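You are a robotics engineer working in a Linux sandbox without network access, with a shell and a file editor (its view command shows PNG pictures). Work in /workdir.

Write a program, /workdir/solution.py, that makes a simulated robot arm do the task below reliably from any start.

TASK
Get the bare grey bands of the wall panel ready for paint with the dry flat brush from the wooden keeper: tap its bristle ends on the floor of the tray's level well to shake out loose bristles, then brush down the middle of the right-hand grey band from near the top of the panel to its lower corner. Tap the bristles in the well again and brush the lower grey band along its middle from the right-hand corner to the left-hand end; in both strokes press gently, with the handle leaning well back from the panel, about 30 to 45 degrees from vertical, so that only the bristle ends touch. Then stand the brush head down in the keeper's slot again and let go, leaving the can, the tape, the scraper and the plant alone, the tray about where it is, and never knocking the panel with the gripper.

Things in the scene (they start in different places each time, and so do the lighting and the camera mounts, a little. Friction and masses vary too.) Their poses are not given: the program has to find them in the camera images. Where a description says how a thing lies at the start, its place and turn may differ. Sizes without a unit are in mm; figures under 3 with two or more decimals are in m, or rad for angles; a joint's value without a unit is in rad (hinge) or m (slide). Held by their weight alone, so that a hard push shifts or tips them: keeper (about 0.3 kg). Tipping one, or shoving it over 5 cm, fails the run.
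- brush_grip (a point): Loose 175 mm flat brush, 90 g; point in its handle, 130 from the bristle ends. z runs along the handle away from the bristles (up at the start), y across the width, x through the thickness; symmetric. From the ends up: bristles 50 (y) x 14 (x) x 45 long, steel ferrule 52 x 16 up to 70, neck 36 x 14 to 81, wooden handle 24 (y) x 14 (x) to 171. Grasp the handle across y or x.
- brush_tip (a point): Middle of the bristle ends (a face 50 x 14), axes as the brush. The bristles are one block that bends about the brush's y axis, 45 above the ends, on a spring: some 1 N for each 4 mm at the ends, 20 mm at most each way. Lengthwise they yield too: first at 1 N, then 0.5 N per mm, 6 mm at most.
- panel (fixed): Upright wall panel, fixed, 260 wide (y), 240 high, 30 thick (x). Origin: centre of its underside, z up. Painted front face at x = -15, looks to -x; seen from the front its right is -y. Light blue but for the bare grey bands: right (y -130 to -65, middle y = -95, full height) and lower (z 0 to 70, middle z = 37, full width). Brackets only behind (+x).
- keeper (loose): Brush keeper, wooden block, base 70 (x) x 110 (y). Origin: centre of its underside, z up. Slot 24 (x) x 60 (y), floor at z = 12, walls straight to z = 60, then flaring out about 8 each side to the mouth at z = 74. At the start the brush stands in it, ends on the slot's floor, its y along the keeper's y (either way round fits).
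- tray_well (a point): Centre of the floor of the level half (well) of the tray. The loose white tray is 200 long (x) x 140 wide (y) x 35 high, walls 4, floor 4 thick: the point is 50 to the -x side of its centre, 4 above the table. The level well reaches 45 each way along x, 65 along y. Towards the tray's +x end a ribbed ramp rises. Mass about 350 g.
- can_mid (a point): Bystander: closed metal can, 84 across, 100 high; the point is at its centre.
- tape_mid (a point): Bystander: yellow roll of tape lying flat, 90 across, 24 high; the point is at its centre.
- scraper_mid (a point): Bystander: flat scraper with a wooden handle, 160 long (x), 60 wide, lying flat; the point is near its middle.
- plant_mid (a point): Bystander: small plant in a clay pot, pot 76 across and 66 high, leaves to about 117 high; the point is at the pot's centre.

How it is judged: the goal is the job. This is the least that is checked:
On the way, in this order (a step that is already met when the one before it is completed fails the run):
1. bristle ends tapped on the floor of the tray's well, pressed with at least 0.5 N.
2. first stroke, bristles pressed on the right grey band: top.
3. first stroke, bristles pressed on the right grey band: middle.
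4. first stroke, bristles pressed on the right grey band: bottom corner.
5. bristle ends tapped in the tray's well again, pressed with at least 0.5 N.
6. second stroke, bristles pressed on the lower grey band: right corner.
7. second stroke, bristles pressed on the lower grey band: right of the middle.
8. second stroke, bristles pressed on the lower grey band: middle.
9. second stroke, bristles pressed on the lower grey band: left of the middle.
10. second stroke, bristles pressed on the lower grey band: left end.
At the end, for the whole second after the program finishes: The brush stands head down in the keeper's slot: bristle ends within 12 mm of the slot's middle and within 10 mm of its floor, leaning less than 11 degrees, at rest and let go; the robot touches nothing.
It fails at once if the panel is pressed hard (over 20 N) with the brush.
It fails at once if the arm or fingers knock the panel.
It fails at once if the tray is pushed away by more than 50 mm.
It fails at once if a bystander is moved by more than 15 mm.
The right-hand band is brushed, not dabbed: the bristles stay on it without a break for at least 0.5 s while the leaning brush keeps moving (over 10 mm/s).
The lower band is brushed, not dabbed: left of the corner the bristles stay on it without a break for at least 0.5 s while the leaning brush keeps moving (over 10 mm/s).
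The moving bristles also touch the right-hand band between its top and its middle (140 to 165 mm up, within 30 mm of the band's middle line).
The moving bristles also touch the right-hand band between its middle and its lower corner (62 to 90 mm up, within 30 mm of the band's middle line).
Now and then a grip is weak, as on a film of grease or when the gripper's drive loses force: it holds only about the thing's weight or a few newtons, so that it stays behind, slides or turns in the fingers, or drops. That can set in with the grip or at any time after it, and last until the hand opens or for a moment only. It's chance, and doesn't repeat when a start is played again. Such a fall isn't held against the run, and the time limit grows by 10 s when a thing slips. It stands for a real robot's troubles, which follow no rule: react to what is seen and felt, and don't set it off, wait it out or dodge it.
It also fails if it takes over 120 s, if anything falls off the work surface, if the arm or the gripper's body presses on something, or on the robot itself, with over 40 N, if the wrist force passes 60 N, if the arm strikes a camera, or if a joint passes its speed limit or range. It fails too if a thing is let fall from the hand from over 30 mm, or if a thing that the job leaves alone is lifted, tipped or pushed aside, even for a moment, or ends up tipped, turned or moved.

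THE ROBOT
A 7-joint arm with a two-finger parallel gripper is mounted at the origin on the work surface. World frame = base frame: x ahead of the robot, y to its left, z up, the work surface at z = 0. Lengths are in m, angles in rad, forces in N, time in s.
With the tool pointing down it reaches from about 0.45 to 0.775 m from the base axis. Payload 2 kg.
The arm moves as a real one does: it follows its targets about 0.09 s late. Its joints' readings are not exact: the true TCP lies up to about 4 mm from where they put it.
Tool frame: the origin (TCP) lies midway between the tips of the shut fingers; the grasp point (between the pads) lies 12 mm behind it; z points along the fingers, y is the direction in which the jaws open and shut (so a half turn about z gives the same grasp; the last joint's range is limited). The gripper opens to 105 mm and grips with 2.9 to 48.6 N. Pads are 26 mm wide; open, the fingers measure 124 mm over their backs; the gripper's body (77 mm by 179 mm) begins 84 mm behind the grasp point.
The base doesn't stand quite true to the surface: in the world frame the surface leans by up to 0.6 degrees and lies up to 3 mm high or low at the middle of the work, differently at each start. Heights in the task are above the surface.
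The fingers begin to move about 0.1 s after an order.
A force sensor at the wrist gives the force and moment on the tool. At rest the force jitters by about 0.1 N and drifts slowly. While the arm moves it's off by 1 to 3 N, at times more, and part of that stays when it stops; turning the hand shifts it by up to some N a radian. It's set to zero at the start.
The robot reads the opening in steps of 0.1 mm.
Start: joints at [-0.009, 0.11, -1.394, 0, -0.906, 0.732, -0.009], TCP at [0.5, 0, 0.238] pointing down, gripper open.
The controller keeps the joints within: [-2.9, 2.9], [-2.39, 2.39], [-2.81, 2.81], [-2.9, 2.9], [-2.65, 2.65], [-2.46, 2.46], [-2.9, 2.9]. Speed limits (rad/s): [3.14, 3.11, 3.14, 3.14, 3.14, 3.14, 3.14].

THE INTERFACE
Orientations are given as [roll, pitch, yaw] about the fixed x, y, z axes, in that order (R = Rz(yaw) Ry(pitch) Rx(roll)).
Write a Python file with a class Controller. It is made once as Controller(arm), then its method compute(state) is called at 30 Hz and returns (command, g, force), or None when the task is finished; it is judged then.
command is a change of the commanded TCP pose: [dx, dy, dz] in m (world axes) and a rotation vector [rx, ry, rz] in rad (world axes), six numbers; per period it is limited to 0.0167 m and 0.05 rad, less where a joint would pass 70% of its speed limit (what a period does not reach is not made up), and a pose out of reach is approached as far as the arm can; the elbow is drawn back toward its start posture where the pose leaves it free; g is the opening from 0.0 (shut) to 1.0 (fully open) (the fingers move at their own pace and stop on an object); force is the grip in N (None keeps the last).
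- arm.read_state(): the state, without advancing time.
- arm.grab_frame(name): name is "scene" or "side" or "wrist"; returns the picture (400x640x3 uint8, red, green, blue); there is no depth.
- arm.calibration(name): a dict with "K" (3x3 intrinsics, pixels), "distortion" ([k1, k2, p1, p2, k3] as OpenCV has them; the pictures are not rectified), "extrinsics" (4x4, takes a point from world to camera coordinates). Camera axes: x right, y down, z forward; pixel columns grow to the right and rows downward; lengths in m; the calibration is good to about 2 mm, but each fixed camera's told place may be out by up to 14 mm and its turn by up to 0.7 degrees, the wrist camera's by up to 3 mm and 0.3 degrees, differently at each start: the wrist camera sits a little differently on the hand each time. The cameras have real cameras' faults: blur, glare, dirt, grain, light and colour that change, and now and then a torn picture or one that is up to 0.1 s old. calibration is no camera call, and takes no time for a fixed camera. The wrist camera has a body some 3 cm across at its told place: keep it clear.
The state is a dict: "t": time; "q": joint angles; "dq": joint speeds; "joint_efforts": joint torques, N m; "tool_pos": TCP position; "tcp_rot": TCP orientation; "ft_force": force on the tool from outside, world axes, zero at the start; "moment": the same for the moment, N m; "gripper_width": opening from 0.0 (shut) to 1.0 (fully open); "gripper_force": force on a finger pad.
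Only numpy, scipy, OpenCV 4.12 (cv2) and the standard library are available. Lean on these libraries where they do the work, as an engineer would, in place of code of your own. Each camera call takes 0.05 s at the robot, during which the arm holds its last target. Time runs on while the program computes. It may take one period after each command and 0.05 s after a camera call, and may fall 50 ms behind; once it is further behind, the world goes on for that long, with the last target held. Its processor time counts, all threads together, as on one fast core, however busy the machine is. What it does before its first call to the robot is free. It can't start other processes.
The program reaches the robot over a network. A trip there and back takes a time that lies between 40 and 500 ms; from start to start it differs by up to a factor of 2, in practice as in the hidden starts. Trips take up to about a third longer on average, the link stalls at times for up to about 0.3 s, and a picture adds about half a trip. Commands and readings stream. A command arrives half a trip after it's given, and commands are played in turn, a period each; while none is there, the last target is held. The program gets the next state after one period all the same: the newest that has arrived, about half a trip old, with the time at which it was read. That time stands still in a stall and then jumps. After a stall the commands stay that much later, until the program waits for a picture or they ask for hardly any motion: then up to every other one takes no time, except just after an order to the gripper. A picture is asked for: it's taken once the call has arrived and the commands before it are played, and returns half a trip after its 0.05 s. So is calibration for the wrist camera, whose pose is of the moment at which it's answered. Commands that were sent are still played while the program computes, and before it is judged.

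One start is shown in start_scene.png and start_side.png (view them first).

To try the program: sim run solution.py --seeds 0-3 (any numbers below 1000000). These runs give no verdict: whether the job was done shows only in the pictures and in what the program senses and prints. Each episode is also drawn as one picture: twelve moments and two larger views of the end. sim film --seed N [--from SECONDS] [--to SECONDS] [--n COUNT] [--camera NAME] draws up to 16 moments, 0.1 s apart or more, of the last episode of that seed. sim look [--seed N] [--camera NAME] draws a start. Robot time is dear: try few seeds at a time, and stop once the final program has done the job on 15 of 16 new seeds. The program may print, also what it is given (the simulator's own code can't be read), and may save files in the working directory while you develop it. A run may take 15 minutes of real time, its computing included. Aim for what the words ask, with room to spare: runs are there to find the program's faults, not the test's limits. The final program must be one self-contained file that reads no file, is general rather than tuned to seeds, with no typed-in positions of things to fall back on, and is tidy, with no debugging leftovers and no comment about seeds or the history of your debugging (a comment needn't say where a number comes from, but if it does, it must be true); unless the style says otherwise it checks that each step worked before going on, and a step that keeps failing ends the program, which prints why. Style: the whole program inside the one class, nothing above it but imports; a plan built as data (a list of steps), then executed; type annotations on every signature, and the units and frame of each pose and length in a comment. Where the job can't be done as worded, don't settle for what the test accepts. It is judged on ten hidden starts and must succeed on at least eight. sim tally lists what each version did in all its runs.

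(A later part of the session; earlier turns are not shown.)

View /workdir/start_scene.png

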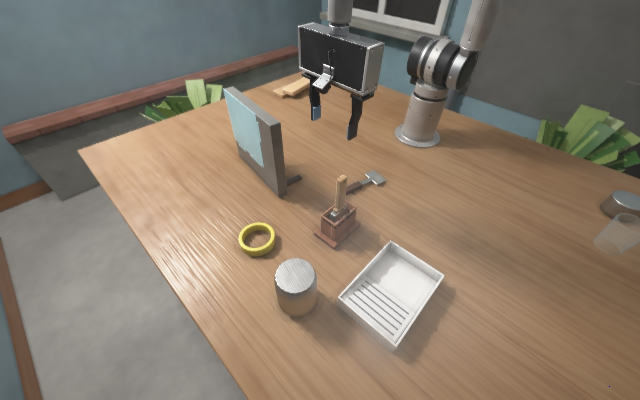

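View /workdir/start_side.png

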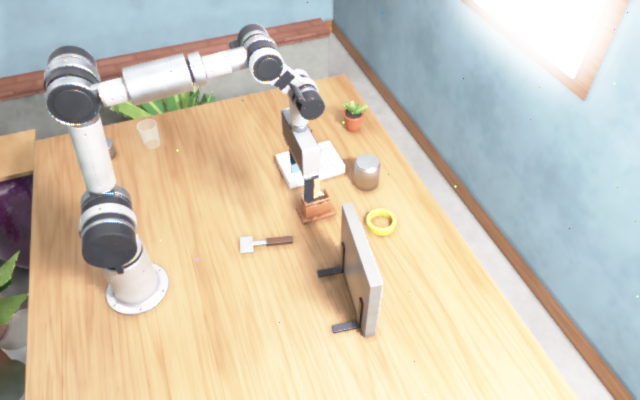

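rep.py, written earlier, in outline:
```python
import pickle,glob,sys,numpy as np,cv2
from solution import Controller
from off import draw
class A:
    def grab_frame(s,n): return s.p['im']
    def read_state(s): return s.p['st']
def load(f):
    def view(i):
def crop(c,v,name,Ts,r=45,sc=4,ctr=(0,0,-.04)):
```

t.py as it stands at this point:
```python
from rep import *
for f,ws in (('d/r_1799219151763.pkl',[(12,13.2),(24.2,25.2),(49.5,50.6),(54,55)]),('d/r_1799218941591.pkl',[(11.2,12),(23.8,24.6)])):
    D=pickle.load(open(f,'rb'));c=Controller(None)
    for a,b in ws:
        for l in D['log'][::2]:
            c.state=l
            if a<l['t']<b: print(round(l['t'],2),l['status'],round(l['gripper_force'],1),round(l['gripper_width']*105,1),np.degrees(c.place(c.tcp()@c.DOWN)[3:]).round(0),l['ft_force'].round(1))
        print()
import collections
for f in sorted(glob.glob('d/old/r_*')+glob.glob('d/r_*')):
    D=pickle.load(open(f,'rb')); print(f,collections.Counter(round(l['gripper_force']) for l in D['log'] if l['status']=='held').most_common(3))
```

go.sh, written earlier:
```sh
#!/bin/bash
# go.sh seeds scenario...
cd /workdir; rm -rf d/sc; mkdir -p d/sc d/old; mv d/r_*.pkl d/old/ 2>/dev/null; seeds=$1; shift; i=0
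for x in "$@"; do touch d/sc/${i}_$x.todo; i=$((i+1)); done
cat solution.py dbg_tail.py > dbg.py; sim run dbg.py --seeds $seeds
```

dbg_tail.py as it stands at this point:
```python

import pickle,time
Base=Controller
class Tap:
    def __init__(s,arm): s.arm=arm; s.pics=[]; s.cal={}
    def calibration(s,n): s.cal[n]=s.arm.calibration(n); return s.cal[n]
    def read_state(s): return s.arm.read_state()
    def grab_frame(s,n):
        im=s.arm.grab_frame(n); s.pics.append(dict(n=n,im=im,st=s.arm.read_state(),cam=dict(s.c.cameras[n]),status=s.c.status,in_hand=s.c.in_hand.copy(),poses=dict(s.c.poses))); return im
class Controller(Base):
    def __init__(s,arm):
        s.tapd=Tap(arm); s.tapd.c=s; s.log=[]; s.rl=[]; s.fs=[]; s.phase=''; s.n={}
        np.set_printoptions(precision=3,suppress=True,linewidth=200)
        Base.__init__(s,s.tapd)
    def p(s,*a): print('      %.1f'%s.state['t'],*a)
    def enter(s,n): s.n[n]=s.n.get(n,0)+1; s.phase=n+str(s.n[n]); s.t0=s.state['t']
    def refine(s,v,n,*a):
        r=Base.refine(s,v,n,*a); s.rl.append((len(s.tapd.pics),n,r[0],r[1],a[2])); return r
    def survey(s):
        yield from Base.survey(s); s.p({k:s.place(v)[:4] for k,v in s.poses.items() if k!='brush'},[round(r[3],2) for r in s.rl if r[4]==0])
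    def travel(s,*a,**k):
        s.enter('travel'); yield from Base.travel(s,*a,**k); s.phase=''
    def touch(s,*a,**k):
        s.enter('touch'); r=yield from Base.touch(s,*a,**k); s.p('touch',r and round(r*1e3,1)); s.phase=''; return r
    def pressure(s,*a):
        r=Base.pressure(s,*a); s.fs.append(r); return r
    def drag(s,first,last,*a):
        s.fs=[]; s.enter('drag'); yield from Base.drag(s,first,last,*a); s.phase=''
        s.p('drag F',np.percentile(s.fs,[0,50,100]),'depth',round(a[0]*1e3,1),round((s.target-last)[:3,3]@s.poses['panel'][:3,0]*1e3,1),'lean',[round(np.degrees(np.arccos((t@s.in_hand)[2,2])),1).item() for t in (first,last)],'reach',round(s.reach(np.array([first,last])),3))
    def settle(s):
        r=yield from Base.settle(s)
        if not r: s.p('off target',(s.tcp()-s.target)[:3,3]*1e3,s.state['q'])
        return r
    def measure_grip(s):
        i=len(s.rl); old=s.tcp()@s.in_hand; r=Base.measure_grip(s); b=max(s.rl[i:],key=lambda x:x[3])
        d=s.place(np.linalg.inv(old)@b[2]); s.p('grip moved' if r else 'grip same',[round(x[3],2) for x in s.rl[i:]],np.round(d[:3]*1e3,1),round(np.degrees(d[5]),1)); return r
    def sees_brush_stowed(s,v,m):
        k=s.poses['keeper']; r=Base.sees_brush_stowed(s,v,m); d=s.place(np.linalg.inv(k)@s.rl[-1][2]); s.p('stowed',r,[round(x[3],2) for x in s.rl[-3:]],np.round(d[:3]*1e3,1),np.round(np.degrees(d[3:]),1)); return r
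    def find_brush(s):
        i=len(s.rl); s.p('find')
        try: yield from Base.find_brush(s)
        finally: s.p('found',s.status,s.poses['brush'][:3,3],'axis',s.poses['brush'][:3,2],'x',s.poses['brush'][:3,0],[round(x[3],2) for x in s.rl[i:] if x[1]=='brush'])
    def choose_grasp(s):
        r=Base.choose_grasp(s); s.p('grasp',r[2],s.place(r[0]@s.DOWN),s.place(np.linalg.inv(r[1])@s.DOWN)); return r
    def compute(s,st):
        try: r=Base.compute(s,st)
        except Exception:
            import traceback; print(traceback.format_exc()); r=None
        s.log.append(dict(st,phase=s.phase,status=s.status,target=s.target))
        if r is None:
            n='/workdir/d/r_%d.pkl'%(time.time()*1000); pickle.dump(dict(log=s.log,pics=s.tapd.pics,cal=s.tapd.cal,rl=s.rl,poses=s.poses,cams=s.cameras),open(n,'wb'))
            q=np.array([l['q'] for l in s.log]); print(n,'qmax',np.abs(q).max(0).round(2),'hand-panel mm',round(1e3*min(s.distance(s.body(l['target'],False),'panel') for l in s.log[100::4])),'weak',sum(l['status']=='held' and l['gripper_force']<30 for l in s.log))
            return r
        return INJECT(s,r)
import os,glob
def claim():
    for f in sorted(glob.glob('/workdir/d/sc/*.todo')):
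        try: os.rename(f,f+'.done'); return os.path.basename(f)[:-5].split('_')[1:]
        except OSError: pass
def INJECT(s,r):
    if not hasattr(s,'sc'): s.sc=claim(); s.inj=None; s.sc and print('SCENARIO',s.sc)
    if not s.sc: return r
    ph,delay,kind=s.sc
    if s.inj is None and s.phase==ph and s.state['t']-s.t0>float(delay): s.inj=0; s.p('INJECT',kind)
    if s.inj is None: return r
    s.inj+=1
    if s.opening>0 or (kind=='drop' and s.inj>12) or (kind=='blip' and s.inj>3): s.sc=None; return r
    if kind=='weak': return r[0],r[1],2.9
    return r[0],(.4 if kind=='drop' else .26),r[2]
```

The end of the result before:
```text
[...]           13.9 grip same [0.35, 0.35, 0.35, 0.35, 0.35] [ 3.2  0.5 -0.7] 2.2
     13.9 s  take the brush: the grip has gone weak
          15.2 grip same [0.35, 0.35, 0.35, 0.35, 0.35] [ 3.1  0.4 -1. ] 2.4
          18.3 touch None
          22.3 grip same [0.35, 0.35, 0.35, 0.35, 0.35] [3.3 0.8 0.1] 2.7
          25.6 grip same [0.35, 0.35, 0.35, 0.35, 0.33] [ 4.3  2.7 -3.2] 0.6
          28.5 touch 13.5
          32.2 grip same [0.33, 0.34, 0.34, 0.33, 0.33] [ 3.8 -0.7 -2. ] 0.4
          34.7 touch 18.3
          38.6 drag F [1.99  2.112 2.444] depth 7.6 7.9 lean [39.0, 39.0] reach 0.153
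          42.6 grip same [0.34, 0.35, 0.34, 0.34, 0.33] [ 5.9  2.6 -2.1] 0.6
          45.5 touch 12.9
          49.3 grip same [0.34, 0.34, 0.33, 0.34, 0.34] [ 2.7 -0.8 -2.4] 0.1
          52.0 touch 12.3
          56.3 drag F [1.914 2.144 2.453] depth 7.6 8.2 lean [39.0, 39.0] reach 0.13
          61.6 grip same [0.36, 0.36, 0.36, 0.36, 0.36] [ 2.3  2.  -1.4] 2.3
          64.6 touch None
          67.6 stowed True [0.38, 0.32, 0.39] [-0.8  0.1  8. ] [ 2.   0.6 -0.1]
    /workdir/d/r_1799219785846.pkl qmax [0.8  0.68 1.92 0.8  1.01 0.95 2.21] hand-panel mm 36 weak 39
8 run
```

```bash
cd /workdir; sim film --seed 31 --from 22 --to 57 --n 16 --camera scene; ls -t pics | head -12
```

```text
picture: /workdir/pics/part_0_31.png
part_0_31.png
film_43_37.png
film_43_36.png
film_43_35.png
film_43_34.png
film_43_33.png
film_43_32.png
film_43_31.png
film_43_30.png
film_35_27.png
film_35_26.png
film_35_25.png
```

View /workdir/pics/part_0_31.png

View /workdir/pics/film_43_31.png

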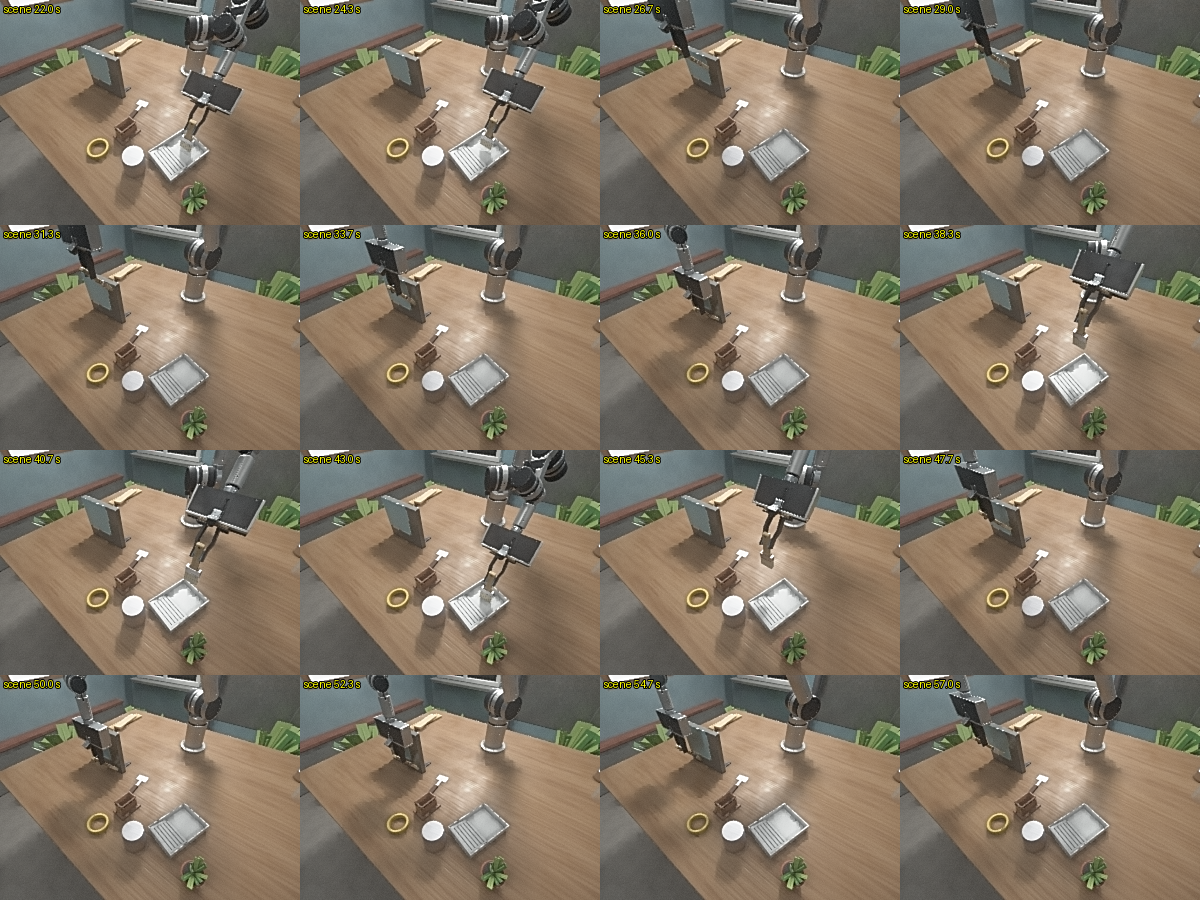

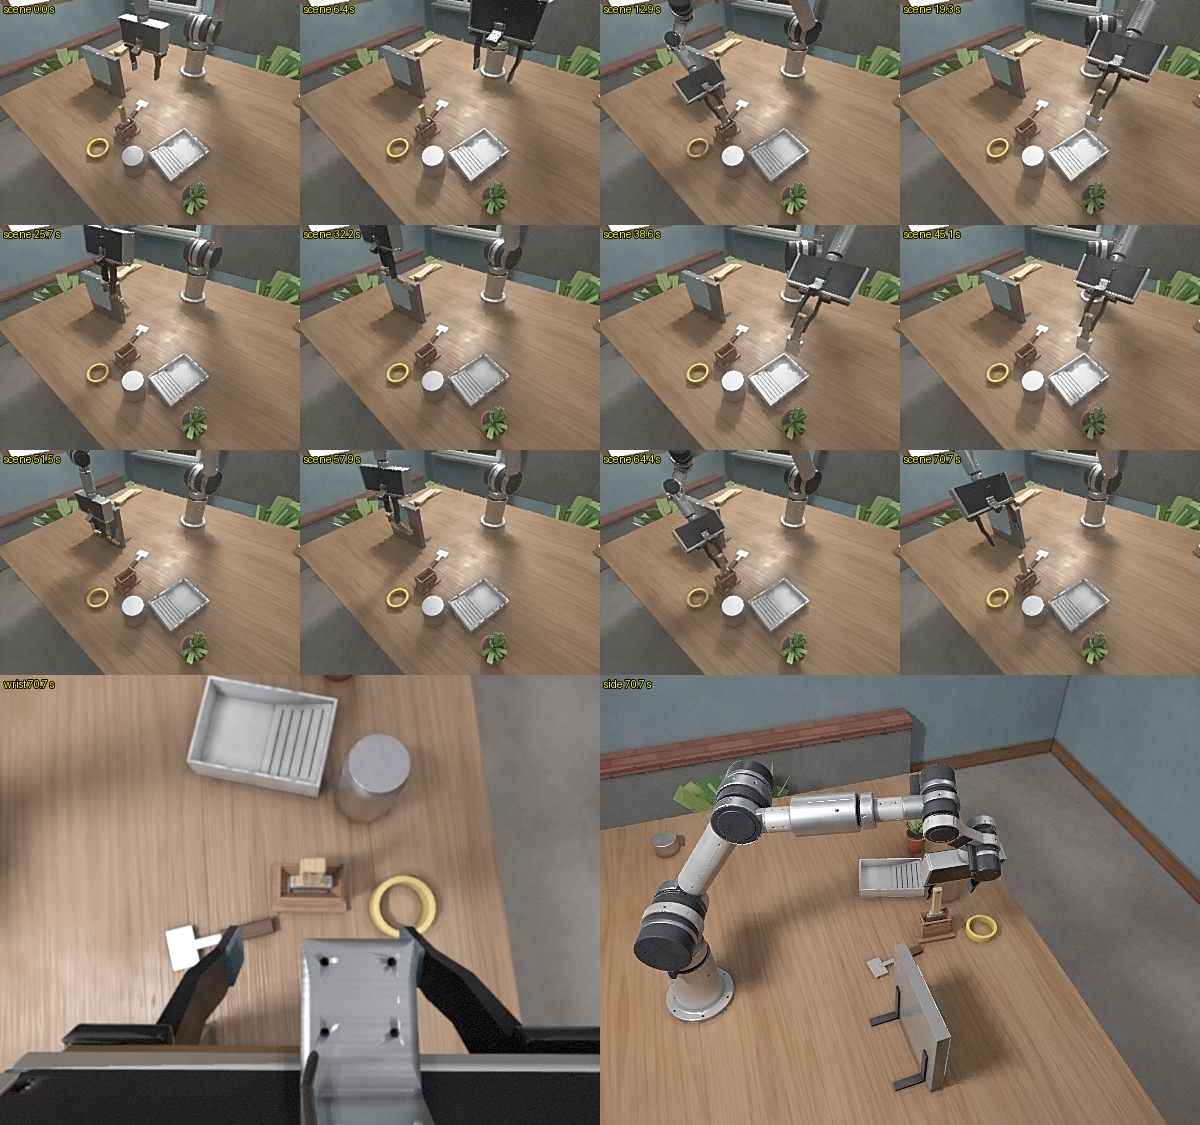

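```bash
cd /workdir; sed -i "s/kind=='blip' and s.inj>3/kind=='blip' and s.inj>2/; s/else .26)/else .236)/" dbg_tail.py; python3 - <<'E'
s=open('/workdir/dbg_tail.py').read()
s=s.replace("    def compute(s,st):",'''    def await_fingers(s):
        yield from Base.await_fingers(s); s.enter('fingers')
    def compute(s,st):''')
open('/workdir/dbg_tail.py','w').write(s)
E
./go.sh 40-45 fingers1_0.3_drop travel3_2.6_blip drag2_1.5_blip travel6_1.2_drop travel4_1.5_blip drag1_2.5_weak | grep -v -e drawn -e 'done:' -e 'grasp True' -e 'grip same' -e "{'panel"
```

```text
seed 40: ran (78.22 s, 5.2 s of it while the program computed)
  peaks (forces smoothed over 0.04 s; joint_speed as a share of its limit): {'wrist_N': 3.51, 'joint_speed': 0.51}
  printed:
    SCENARIO ['fingers1', '0.3', 'drop']
          12.5 INJECT drop
     13.0 s  take the brush: the brush is no longer between the fingers
          13.0 find
          17.0 stowed True [0.41, 0.35, 0.47] [ 1.2 -4.5 11.6] [-0.3 -0.9  1.1]
          17.0 found stowed [0.505 0.145 0.142] axis [-0.013  0.021  1.   ] x [ 0.149  0.989 -0.019] []
          33.0 touch 15.8
          39.7 touch 13.5
          43.7 drag F [1.71  2.041 2.424] depth 2.7 4.1 lean [39.0, 39.0] reach 0.081
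          52.0 touch 15.7
          59.5 touch 13.3
          63.8 drag F [1.574 1.878 2.333] depth 3.8 6.7 lean [39.0, 39.0] reach 0.096
          72.6 touch None
          75.8 stowed True [0.39, 0.32, 0.45] [0.9 2.3 9.4] [ 0.5 -0.4 -0.3]
    /workdir/d/r_1799219966271.pkl qmax [0.94 0.8  1.92 0.83 0.99 1.15 1.92] hand-panel mm 39 weak 2
seed 41: ran (70.23 s, 3.98 s of it while the program computed)
  peaks (forces smoothed over 0.04 s; joint_speed as a share of its limit): {'wrist_N': 3.18, 'joint_speed': 0.48}
  printed:
    SCENARIO ['travel3', '2.6', 'blip']
          22.2 touch 13.4
          25.0 INJECT blip
          27.0 grip moved [0.32, 0.43, 0.43, 0.43, 0.37] [ 7.9 -0.8 -6. ] -4.8
          30.8 touch 14.6
          34.8 drag F [1.858 2.203 2.662] depth 3.8 3.5 lean [39.0, 39.0] reach 0.066
          42.8 touch 11.6
          50.3 touch 11.6
          54.6 drag F [1.767 2.048 2.267] depth 3.2 4.8 lean [39.0, 39.0] reach 0.05
          64.2 touch None
          67.5 stowed True [0.44, 0.38, 0.45] [1.8 1.8 8.4] [ 0.9  0.9 -0.3]
    /workdir/d/r_1799219955303.pkl qmax [0.91 0.97 1.81 0.82 0.95 1.26 2.07] hand-panel mm 46 weak 2
seed 42: ran (95.48 s, 4.34 s of it while the program computed)
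  peaks (forces smoothed over 0.04 s; joint_speed as a share of its limit): {'wrist_N': 3.61, 'joint_speed': 0.49}
  printed:
    SCENARIO ['drag2', '1.5', 'blip']
     13.5 s  take the brush: the grip has gone weak
          18.1 touch None
          28.3 touch 15.5
          35.5 touch 18.4
          39.4 drag F [1.837 2.165 2.44 ] depth 7.6 7.6 lean [39.0, 39.0] reach 0.151
          47.1 touch 15.4
          54.2 touch 13.2
          56.1 INJECT blip
     57.9 s  brush the lower band: the bristles do not bear evenly on the panel (0.4 N)
          60.2 grip moved [0.13, 0.28, 0.28, 0.26, 0.27] [ 11.   -3.2 -16.7] -9.4
          66.9 touch None
          77.4 touch 9.2
          81.6 drag F [1.756 1.996 2.519] depth 4.6 6.4 lean [39.0, 39.0] reach 0.128
          90.1 touch None
          93.2 stowed True [0.36, 0.28, 0.42] [ 1.6 -0.6  8.1] [ 2.7  0.1 -0.3]
    /workdir/d/r_1799219997418.pkl qmax [1.24 0.69 2.01 0.83 0.95 0.95 2.08] hand-panel mm 36 weak 42
seed 43: ran (64.21 s, 7.22 s of it while the program computed)
  peaks (forces smoothed over 0.04 s; joint_speed as a share of its limit): {'wrist_N': 3.52, 'joint_speed': 0.48}
  printed:
    SCENARIO ['travel6', '1.2', 'drop']
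          19.4 touch 11.7
          27.1 touch 18.5
          31.0 drag F [1.742 2.256 2.756] depth 7.7 7.2 lean [39.0, 39.0] reach 0.072
          38.7 touch 11.7
          45.8 touch 11.5
          50.1 drag F [1.761 2.073 2.456] depth 7.0 8.2 lean [39.0, 39.0] reach 0.083
          53.0 INJECT drop
     53.4 s  put the brush back: the brush is no longer between the fingers
          53.4 find
          56.9 stowed False [0.32, 0.4, 0.23] [2.6 3.4 8.6] [ 3.3 -1.8 -5.7]
          61.9 found fallen [ 0.525 -0.107  0.013] axis [-0.769 -0.637 -0.059] x [-0.062  0.166 -0.984] [0.35, 0.26, 0.21, 0.15, 0.41, 0.41]
     61.9 s  put the brush back: there is no room to grasp the brush
     61.9 s  put the brush back: there is no room to grasp the brush
     61.9 s  put the brush back: there is no room to grasp the brush
     61.9 s  put the brush back: there is no room to grasp the brush
    Giving up: 'put the brush back' failed 5 times.
    /workdir/d/r_1799219964159.pkl qmax [1.04 0.84 1.64 0.81 0.95 1.19 1.97] hand-panel mm 37 weak 3
seed 44: stopped at 1.40 s: the program stopped with an error, or used up its computing time (1.4 s)
  peaks (forces smoothed over 0.04 s; joint_speed as a share of its limit): {'wrist_N': 15.64, 'joint_speed': 0.24}
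  printed:
    Traceback (most recent call last):
      File "/workdir/dbg.py", line 1027, in compute
        q=np.array([l['q'] for l in s.log]); print(n,'qmax',np.abs(q).max(0).round(2),'hand-panel mm',round(1e3*min(s.distance(s.body(l['target'],False),'panel') for l in s.log[100::4])),'weak',sum(l['status']=='held' and l['gripper_force']<30 for l in s.log))
                                                                                                                ~~~^^^^^^^^^^^^^^^^^^^^^^^^^^^^^^^^^^^^^^^^^^^^^^^^^^^^^^^^^^^^^^^^^^^^^^
    ValueError: min() iterable argument is empty
    SCENARIO ['travel4', '1.5', 'blip']
      1.3 s  survey the table: the hand ran into something
      1.3 s  survey the table: the hand ran into something
      1.3 s  survey the table: the hand ran into something
      1.3 s  survey the table: the hand ran into something
      1.3 s  survey the table: the hand ran into something
    Giving up: 'survey the table' failed 5 times.
seed 45: ran (109.42 s, 4.29 s of it while the program computed)
  peaks (forces smoothed over 0.04 s; joint_speed as a share of its limit): {'wrist_N': 3.04, 'joint_speed': 0.49}
  printed:
    SCENARIO ['drag1', '2.5', 'weak']
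          20.1 touch 10.4
          27.0 touch 14.5
          29.9 INJECT weak
     31.3 s  brush the right-hand band: the bristles do not bear evenly on the panel (0.3 N)
          34.1 grip moved [0.19, 0.26, 0.26, 0.25, 0.24] [ 5.2  1.4 -9.6] -10.5
          41.3 touch None
     46.5 s  brush the right-hand band: the grip has gone weak
          51.5 touch None
     56.1 s  brush the right-hand band: the grip has gone weak
          61.2 touch None
          71.7 touch 13.3
          75.6 drag F [1.627 2.09  2.423] depth 2.5 3.6 lean [39.0, 39.0] reach 0.113
          83.5 touch 12.3
          90.5 touch 12.7
          94.8 drag F [1.822 2.073 2.352] depth 2.9 4.3 lean [39.0, 39.0] reach 0.065
          103.5 touch None
          106.7 stowed True [0.34, 0.24, 0.41] [ 5.8  2.2 11. ] [ 1.2  1.  -0.8]
    /workdir/d/r_1799220119255.pkl qmax [0.72 0.91 1.91 0.75 0.95 1.07 2.06] hand-panel mm 41 weak 84
6 run
```

```bash
cd /workdir; sim film --seed 44 --from 0 --to 1.4 --n 8 --camera side; sim film --seed 44 --from 0 --to 1.4 --n 8 --camera scene;  ls -t pics | head -3; ls d/r_*; cat > t.py <<'E'
from rep import *
for f in sorted(glob.glob('d/r_*')):
    D=pickle.load(open(f,'rb'))
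    if len(D['log'])<100:
        for l in D['log']: print(round(l['t'],2),l['tool_pos'],l['target'][:3,3],l['ft_force'],l['moment'])
D=pickle.load(open('d/r_1799219964159.pkl','rb')); cv2.imwrite('m.png',np.hstack([p['im'] for p in D['pics'][-4:-1]])[...,::-1]); print({k:v[:3,3] for k,v in D['poses'].items()})
E
python3 t.py
```

View /workdir/m.png

```text
picture: /workdir/pics/part_1_44.png
picture: /workdir/pics/part_2_44.png
part_2_44.png
part_1_44.png
film_49_45.png
d/r_1799219955303.pkl
d/r_1799219962506.pkl
d/r_1799219964159.pkl
d/r_1799219966271.pkl
d/r_1799219997418.pkl
d/r_1799220119255.pkl
0.0 [0.5   0.    0.239] [0.5   0.    0.239] [0. 0. 0.] [ 0.    -0.006 -0.002]
0.14 [0.5   0.    0.239] [0.5  0.   0.24] [-0.06  -0.099 -0.026] [-0.006 -0.    -0.002]
0.17 [0.5   0.    0.239] [0.5   0.    0.241] [ 0.017 -0.078  0.229] [-0.004  0.005  0.003]
0.23 [0.5   0.    0.239] [0.5   0.    0.244] [0.706 0.238 3.757] [-0.162 -0.119  0.042]
0.26 [0.5   0.    0.239] [0.5   0.    0.247] [0.695 0.302 3.776] [-0.158 -0.119  0.043]
0.29 [0.5   0.    0.239] [0.5   0.    0.253] [0.655 0.339 3.656] [-0.16  -0.118  0.029]
0.33 [0.5   0.    0.239] [0.5   0.    0.261] [0.586 0.336 3.788] [-0.157 -0.117  0.037]
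0.37 [0.5   0.    0.239] [0.5   0.    0.269] [0.762 0.27  3.671] [-0.16  -0.118  0.043]
0.4 [0.5   0.    0.239] [0.5  0.   0.28] [0.634 0.252 3.706] [-0.156 -0.12   0.04 ]
0.42 [0.5   0.    0.239] [0.5  0.   0.29] [0.636 0.361 3.836] [-0.158 -0.114  0.039]
0.45 [0.5   0.    0.239] [ 0.5   -0.     0.301] [0.519 0.361 3.696] [-0.16  -0.12   0.033]
0.49 [0.5   0.    0.239] [ 0.5   -0.001  0.312] [0.727 0.317 3.809] [-0.164 -0.118  0.032]
0.53 [0.5   0.    0.239] [ 0.5   -0.002  0.322] [ 0.744 -0.13   0.982] [-0.081 -0.16   0.044]
0.55 [0.5   0.    0.239] [ 0.5   -0.005  0.331] [  1.794  -1.892 -13.986] [ 0.451 -0.204 -0.038]
0.58 [0.498 0.    0.241] [ 0.5   -0.009  0.339] [ -2.435  -2.266 -15.432] [ 0.474  0.153 -0.039]
0.62 [0.496 0.    0.244] [ 0.499 -0.015  0.345] [ -2.473  -1.794 -16.22 ] [ 0.468  0.155 -0.042]
0.66 [0.495 0.    0.25 ] [ 0.498 -0.023  0.35 ] [ -1.885  -2.238 -14.731] [ 0.462  0.159 -0.032]
0.7 [0.495 0.    0.258] [ 0.498 -0.032  0.353] [ -1.263  -2.533 -16.371] [ 0.465  0.092 -0.045]
0.73 [0.496 0.    0.267] [ 0.497 -0.042  0.355] [ -0.363  -2.484 -16.834] [ 0.465  0.092 -0.048]
0.77 [0.496 0.    0.277] [ 0.496 -0.053  0.357] [ -0.586  -2.471 -16.403] [ 0.466  0.113 -0.049]
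0.8 [0.496 0.    0.288] [ 0.495 -0.064  0.359] [  0.128  -2.279 -15.654] [ 0.47   0.115 -0.044]
0.8 [0.496 0.    0.288] [ 0.494 -0.075  0.36 ] [  0.128  -2.279 -15.654] [ 0.47   0.115 -0.044]
0.82 [0.497 0.    0.296] [ 0.493 -0.086  0.362] [  0.117  -2.14  -14.349] [ 0.49   0.1   -0.049]
0.86 [ 0.497 -0.     0.308] [ 0.492 -0.098  0.364] [  0.479  -2.053 -14.612] [ 0.527  0.103 -0.044]
0.88 [ 0.498 -0.001  0.316] [ 0.491 -0.109  0.365] [  0.152  -1.379 -14.163] [ 0.545  0.11  -0.052]
0.92 [ 0.498 -0.004  0.325] [ 0.49  -0.12   0.367] [  0.096  -0.79  -13.118] [ 0.569  0.105 -0.032]
0.97 [ 0.499 -0.012  0.338] [ 0.489 -0.131  0.368] [ -0.301  -0.897 -12.242] [ 0.577  0.094 -0.041]
1.02 [ 0.498 -0.021  0.343] [ 0.488 -0.142  0.37 ] [ -1.554  -0.49  -12.546] [ 0.57   0.098 -0.054]
1.05 [ 0.498 -0.03   0.347] [ 0.487 -0.151  0.371] [ -0.939  -0.718 -12.547] [ 0.551  0.099 -0.033]
1.1 [ 0.496 -0.045  0.35 ] [ 0.487 -0.16   0.372] [ -1.813  -1.262 -13.42 ] [ 0.513  0.108 -0.035]
1.13 [ 0.495 -0.057  0.351] [ 0.486 -0.167  0.373] [ -2.021  -1.604 -13.039] [ 0.487  0.115 -0.048]
1.16 [ 0.494 -0.066  0.352] [ 0.486 -0.172  0.374] [ -2.074  -2.826 -14.421] [ 0.444  0.119 -0.043]
1.19 [ 0.492 -0.077  0.354] [ 0.485 -0.176  0.374] [ -1.661  -4.201 -14.121] [ 0.47   0.131 -0.046]
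1.23 [ 0.491 -0.088  0.355] [ 0.485 -0.178  0.375] [ -0.888  -3.523 -13.639] [ 0.46   0.124 -0.036]
1.26 [ 0.489 -0.099  0.357] [ 0.485 -0.179  0.375] [ -0.874  -3.193 -14.255] [ 0.455  0.125 -0.052]
1.27 [ 0.489 -0.105  0.357] [ 0.485 -0.179  0.375] [ -0.18   -3.933 -15.685] [ 0.446  0.118 -0.044]
{'panel': array([ 0.521, -0.31 ,  0.004]), 'tray': array([ 0.574,  0.406, -0.   ]), 'keeper': array([0.599, 0.018, 0.001]), 'brush': array([ 0.525, -0.107,  0.013]), 'tray walls': array([ 0.574,  0.406, -0.   ]), 'plant': array([0.814, 0.53 , 0.   ]), 'tape': array([ 0.77 , -0.016,  0.   ]), 'can': array([ 0.771,  0.169, -0.003]), 'scraper': array([ 0.393, -0.04 ,  0.006])}
```

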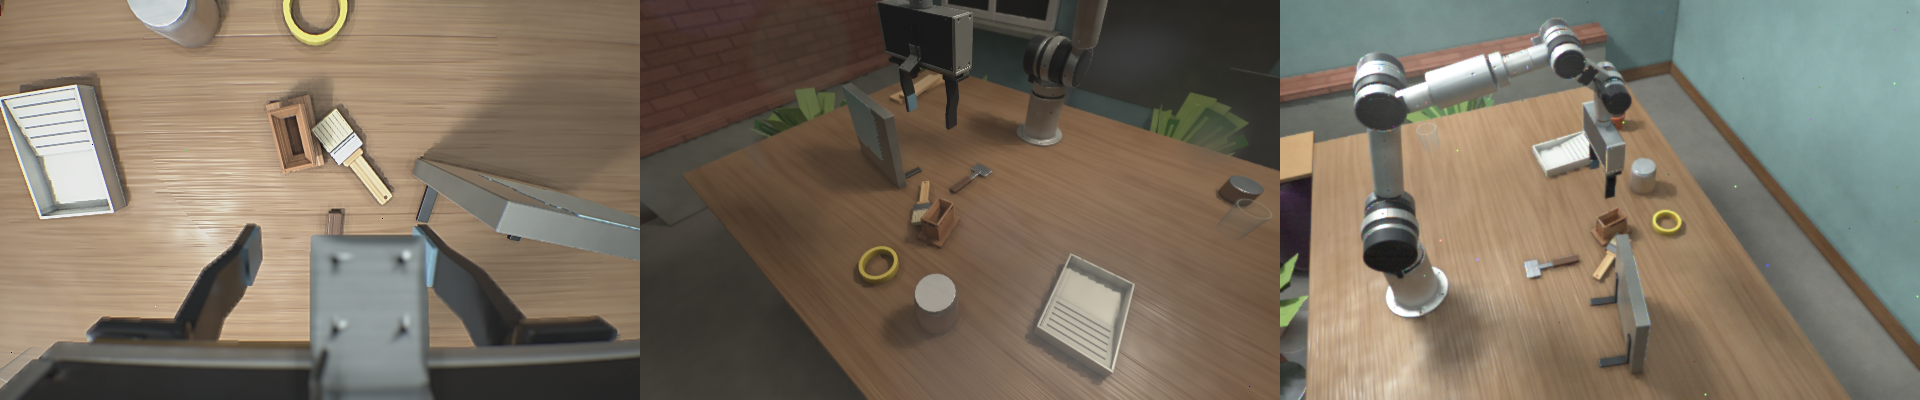

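View /workdir/pics/part_2_44.png

View /workdir/pics/part_1_44.png

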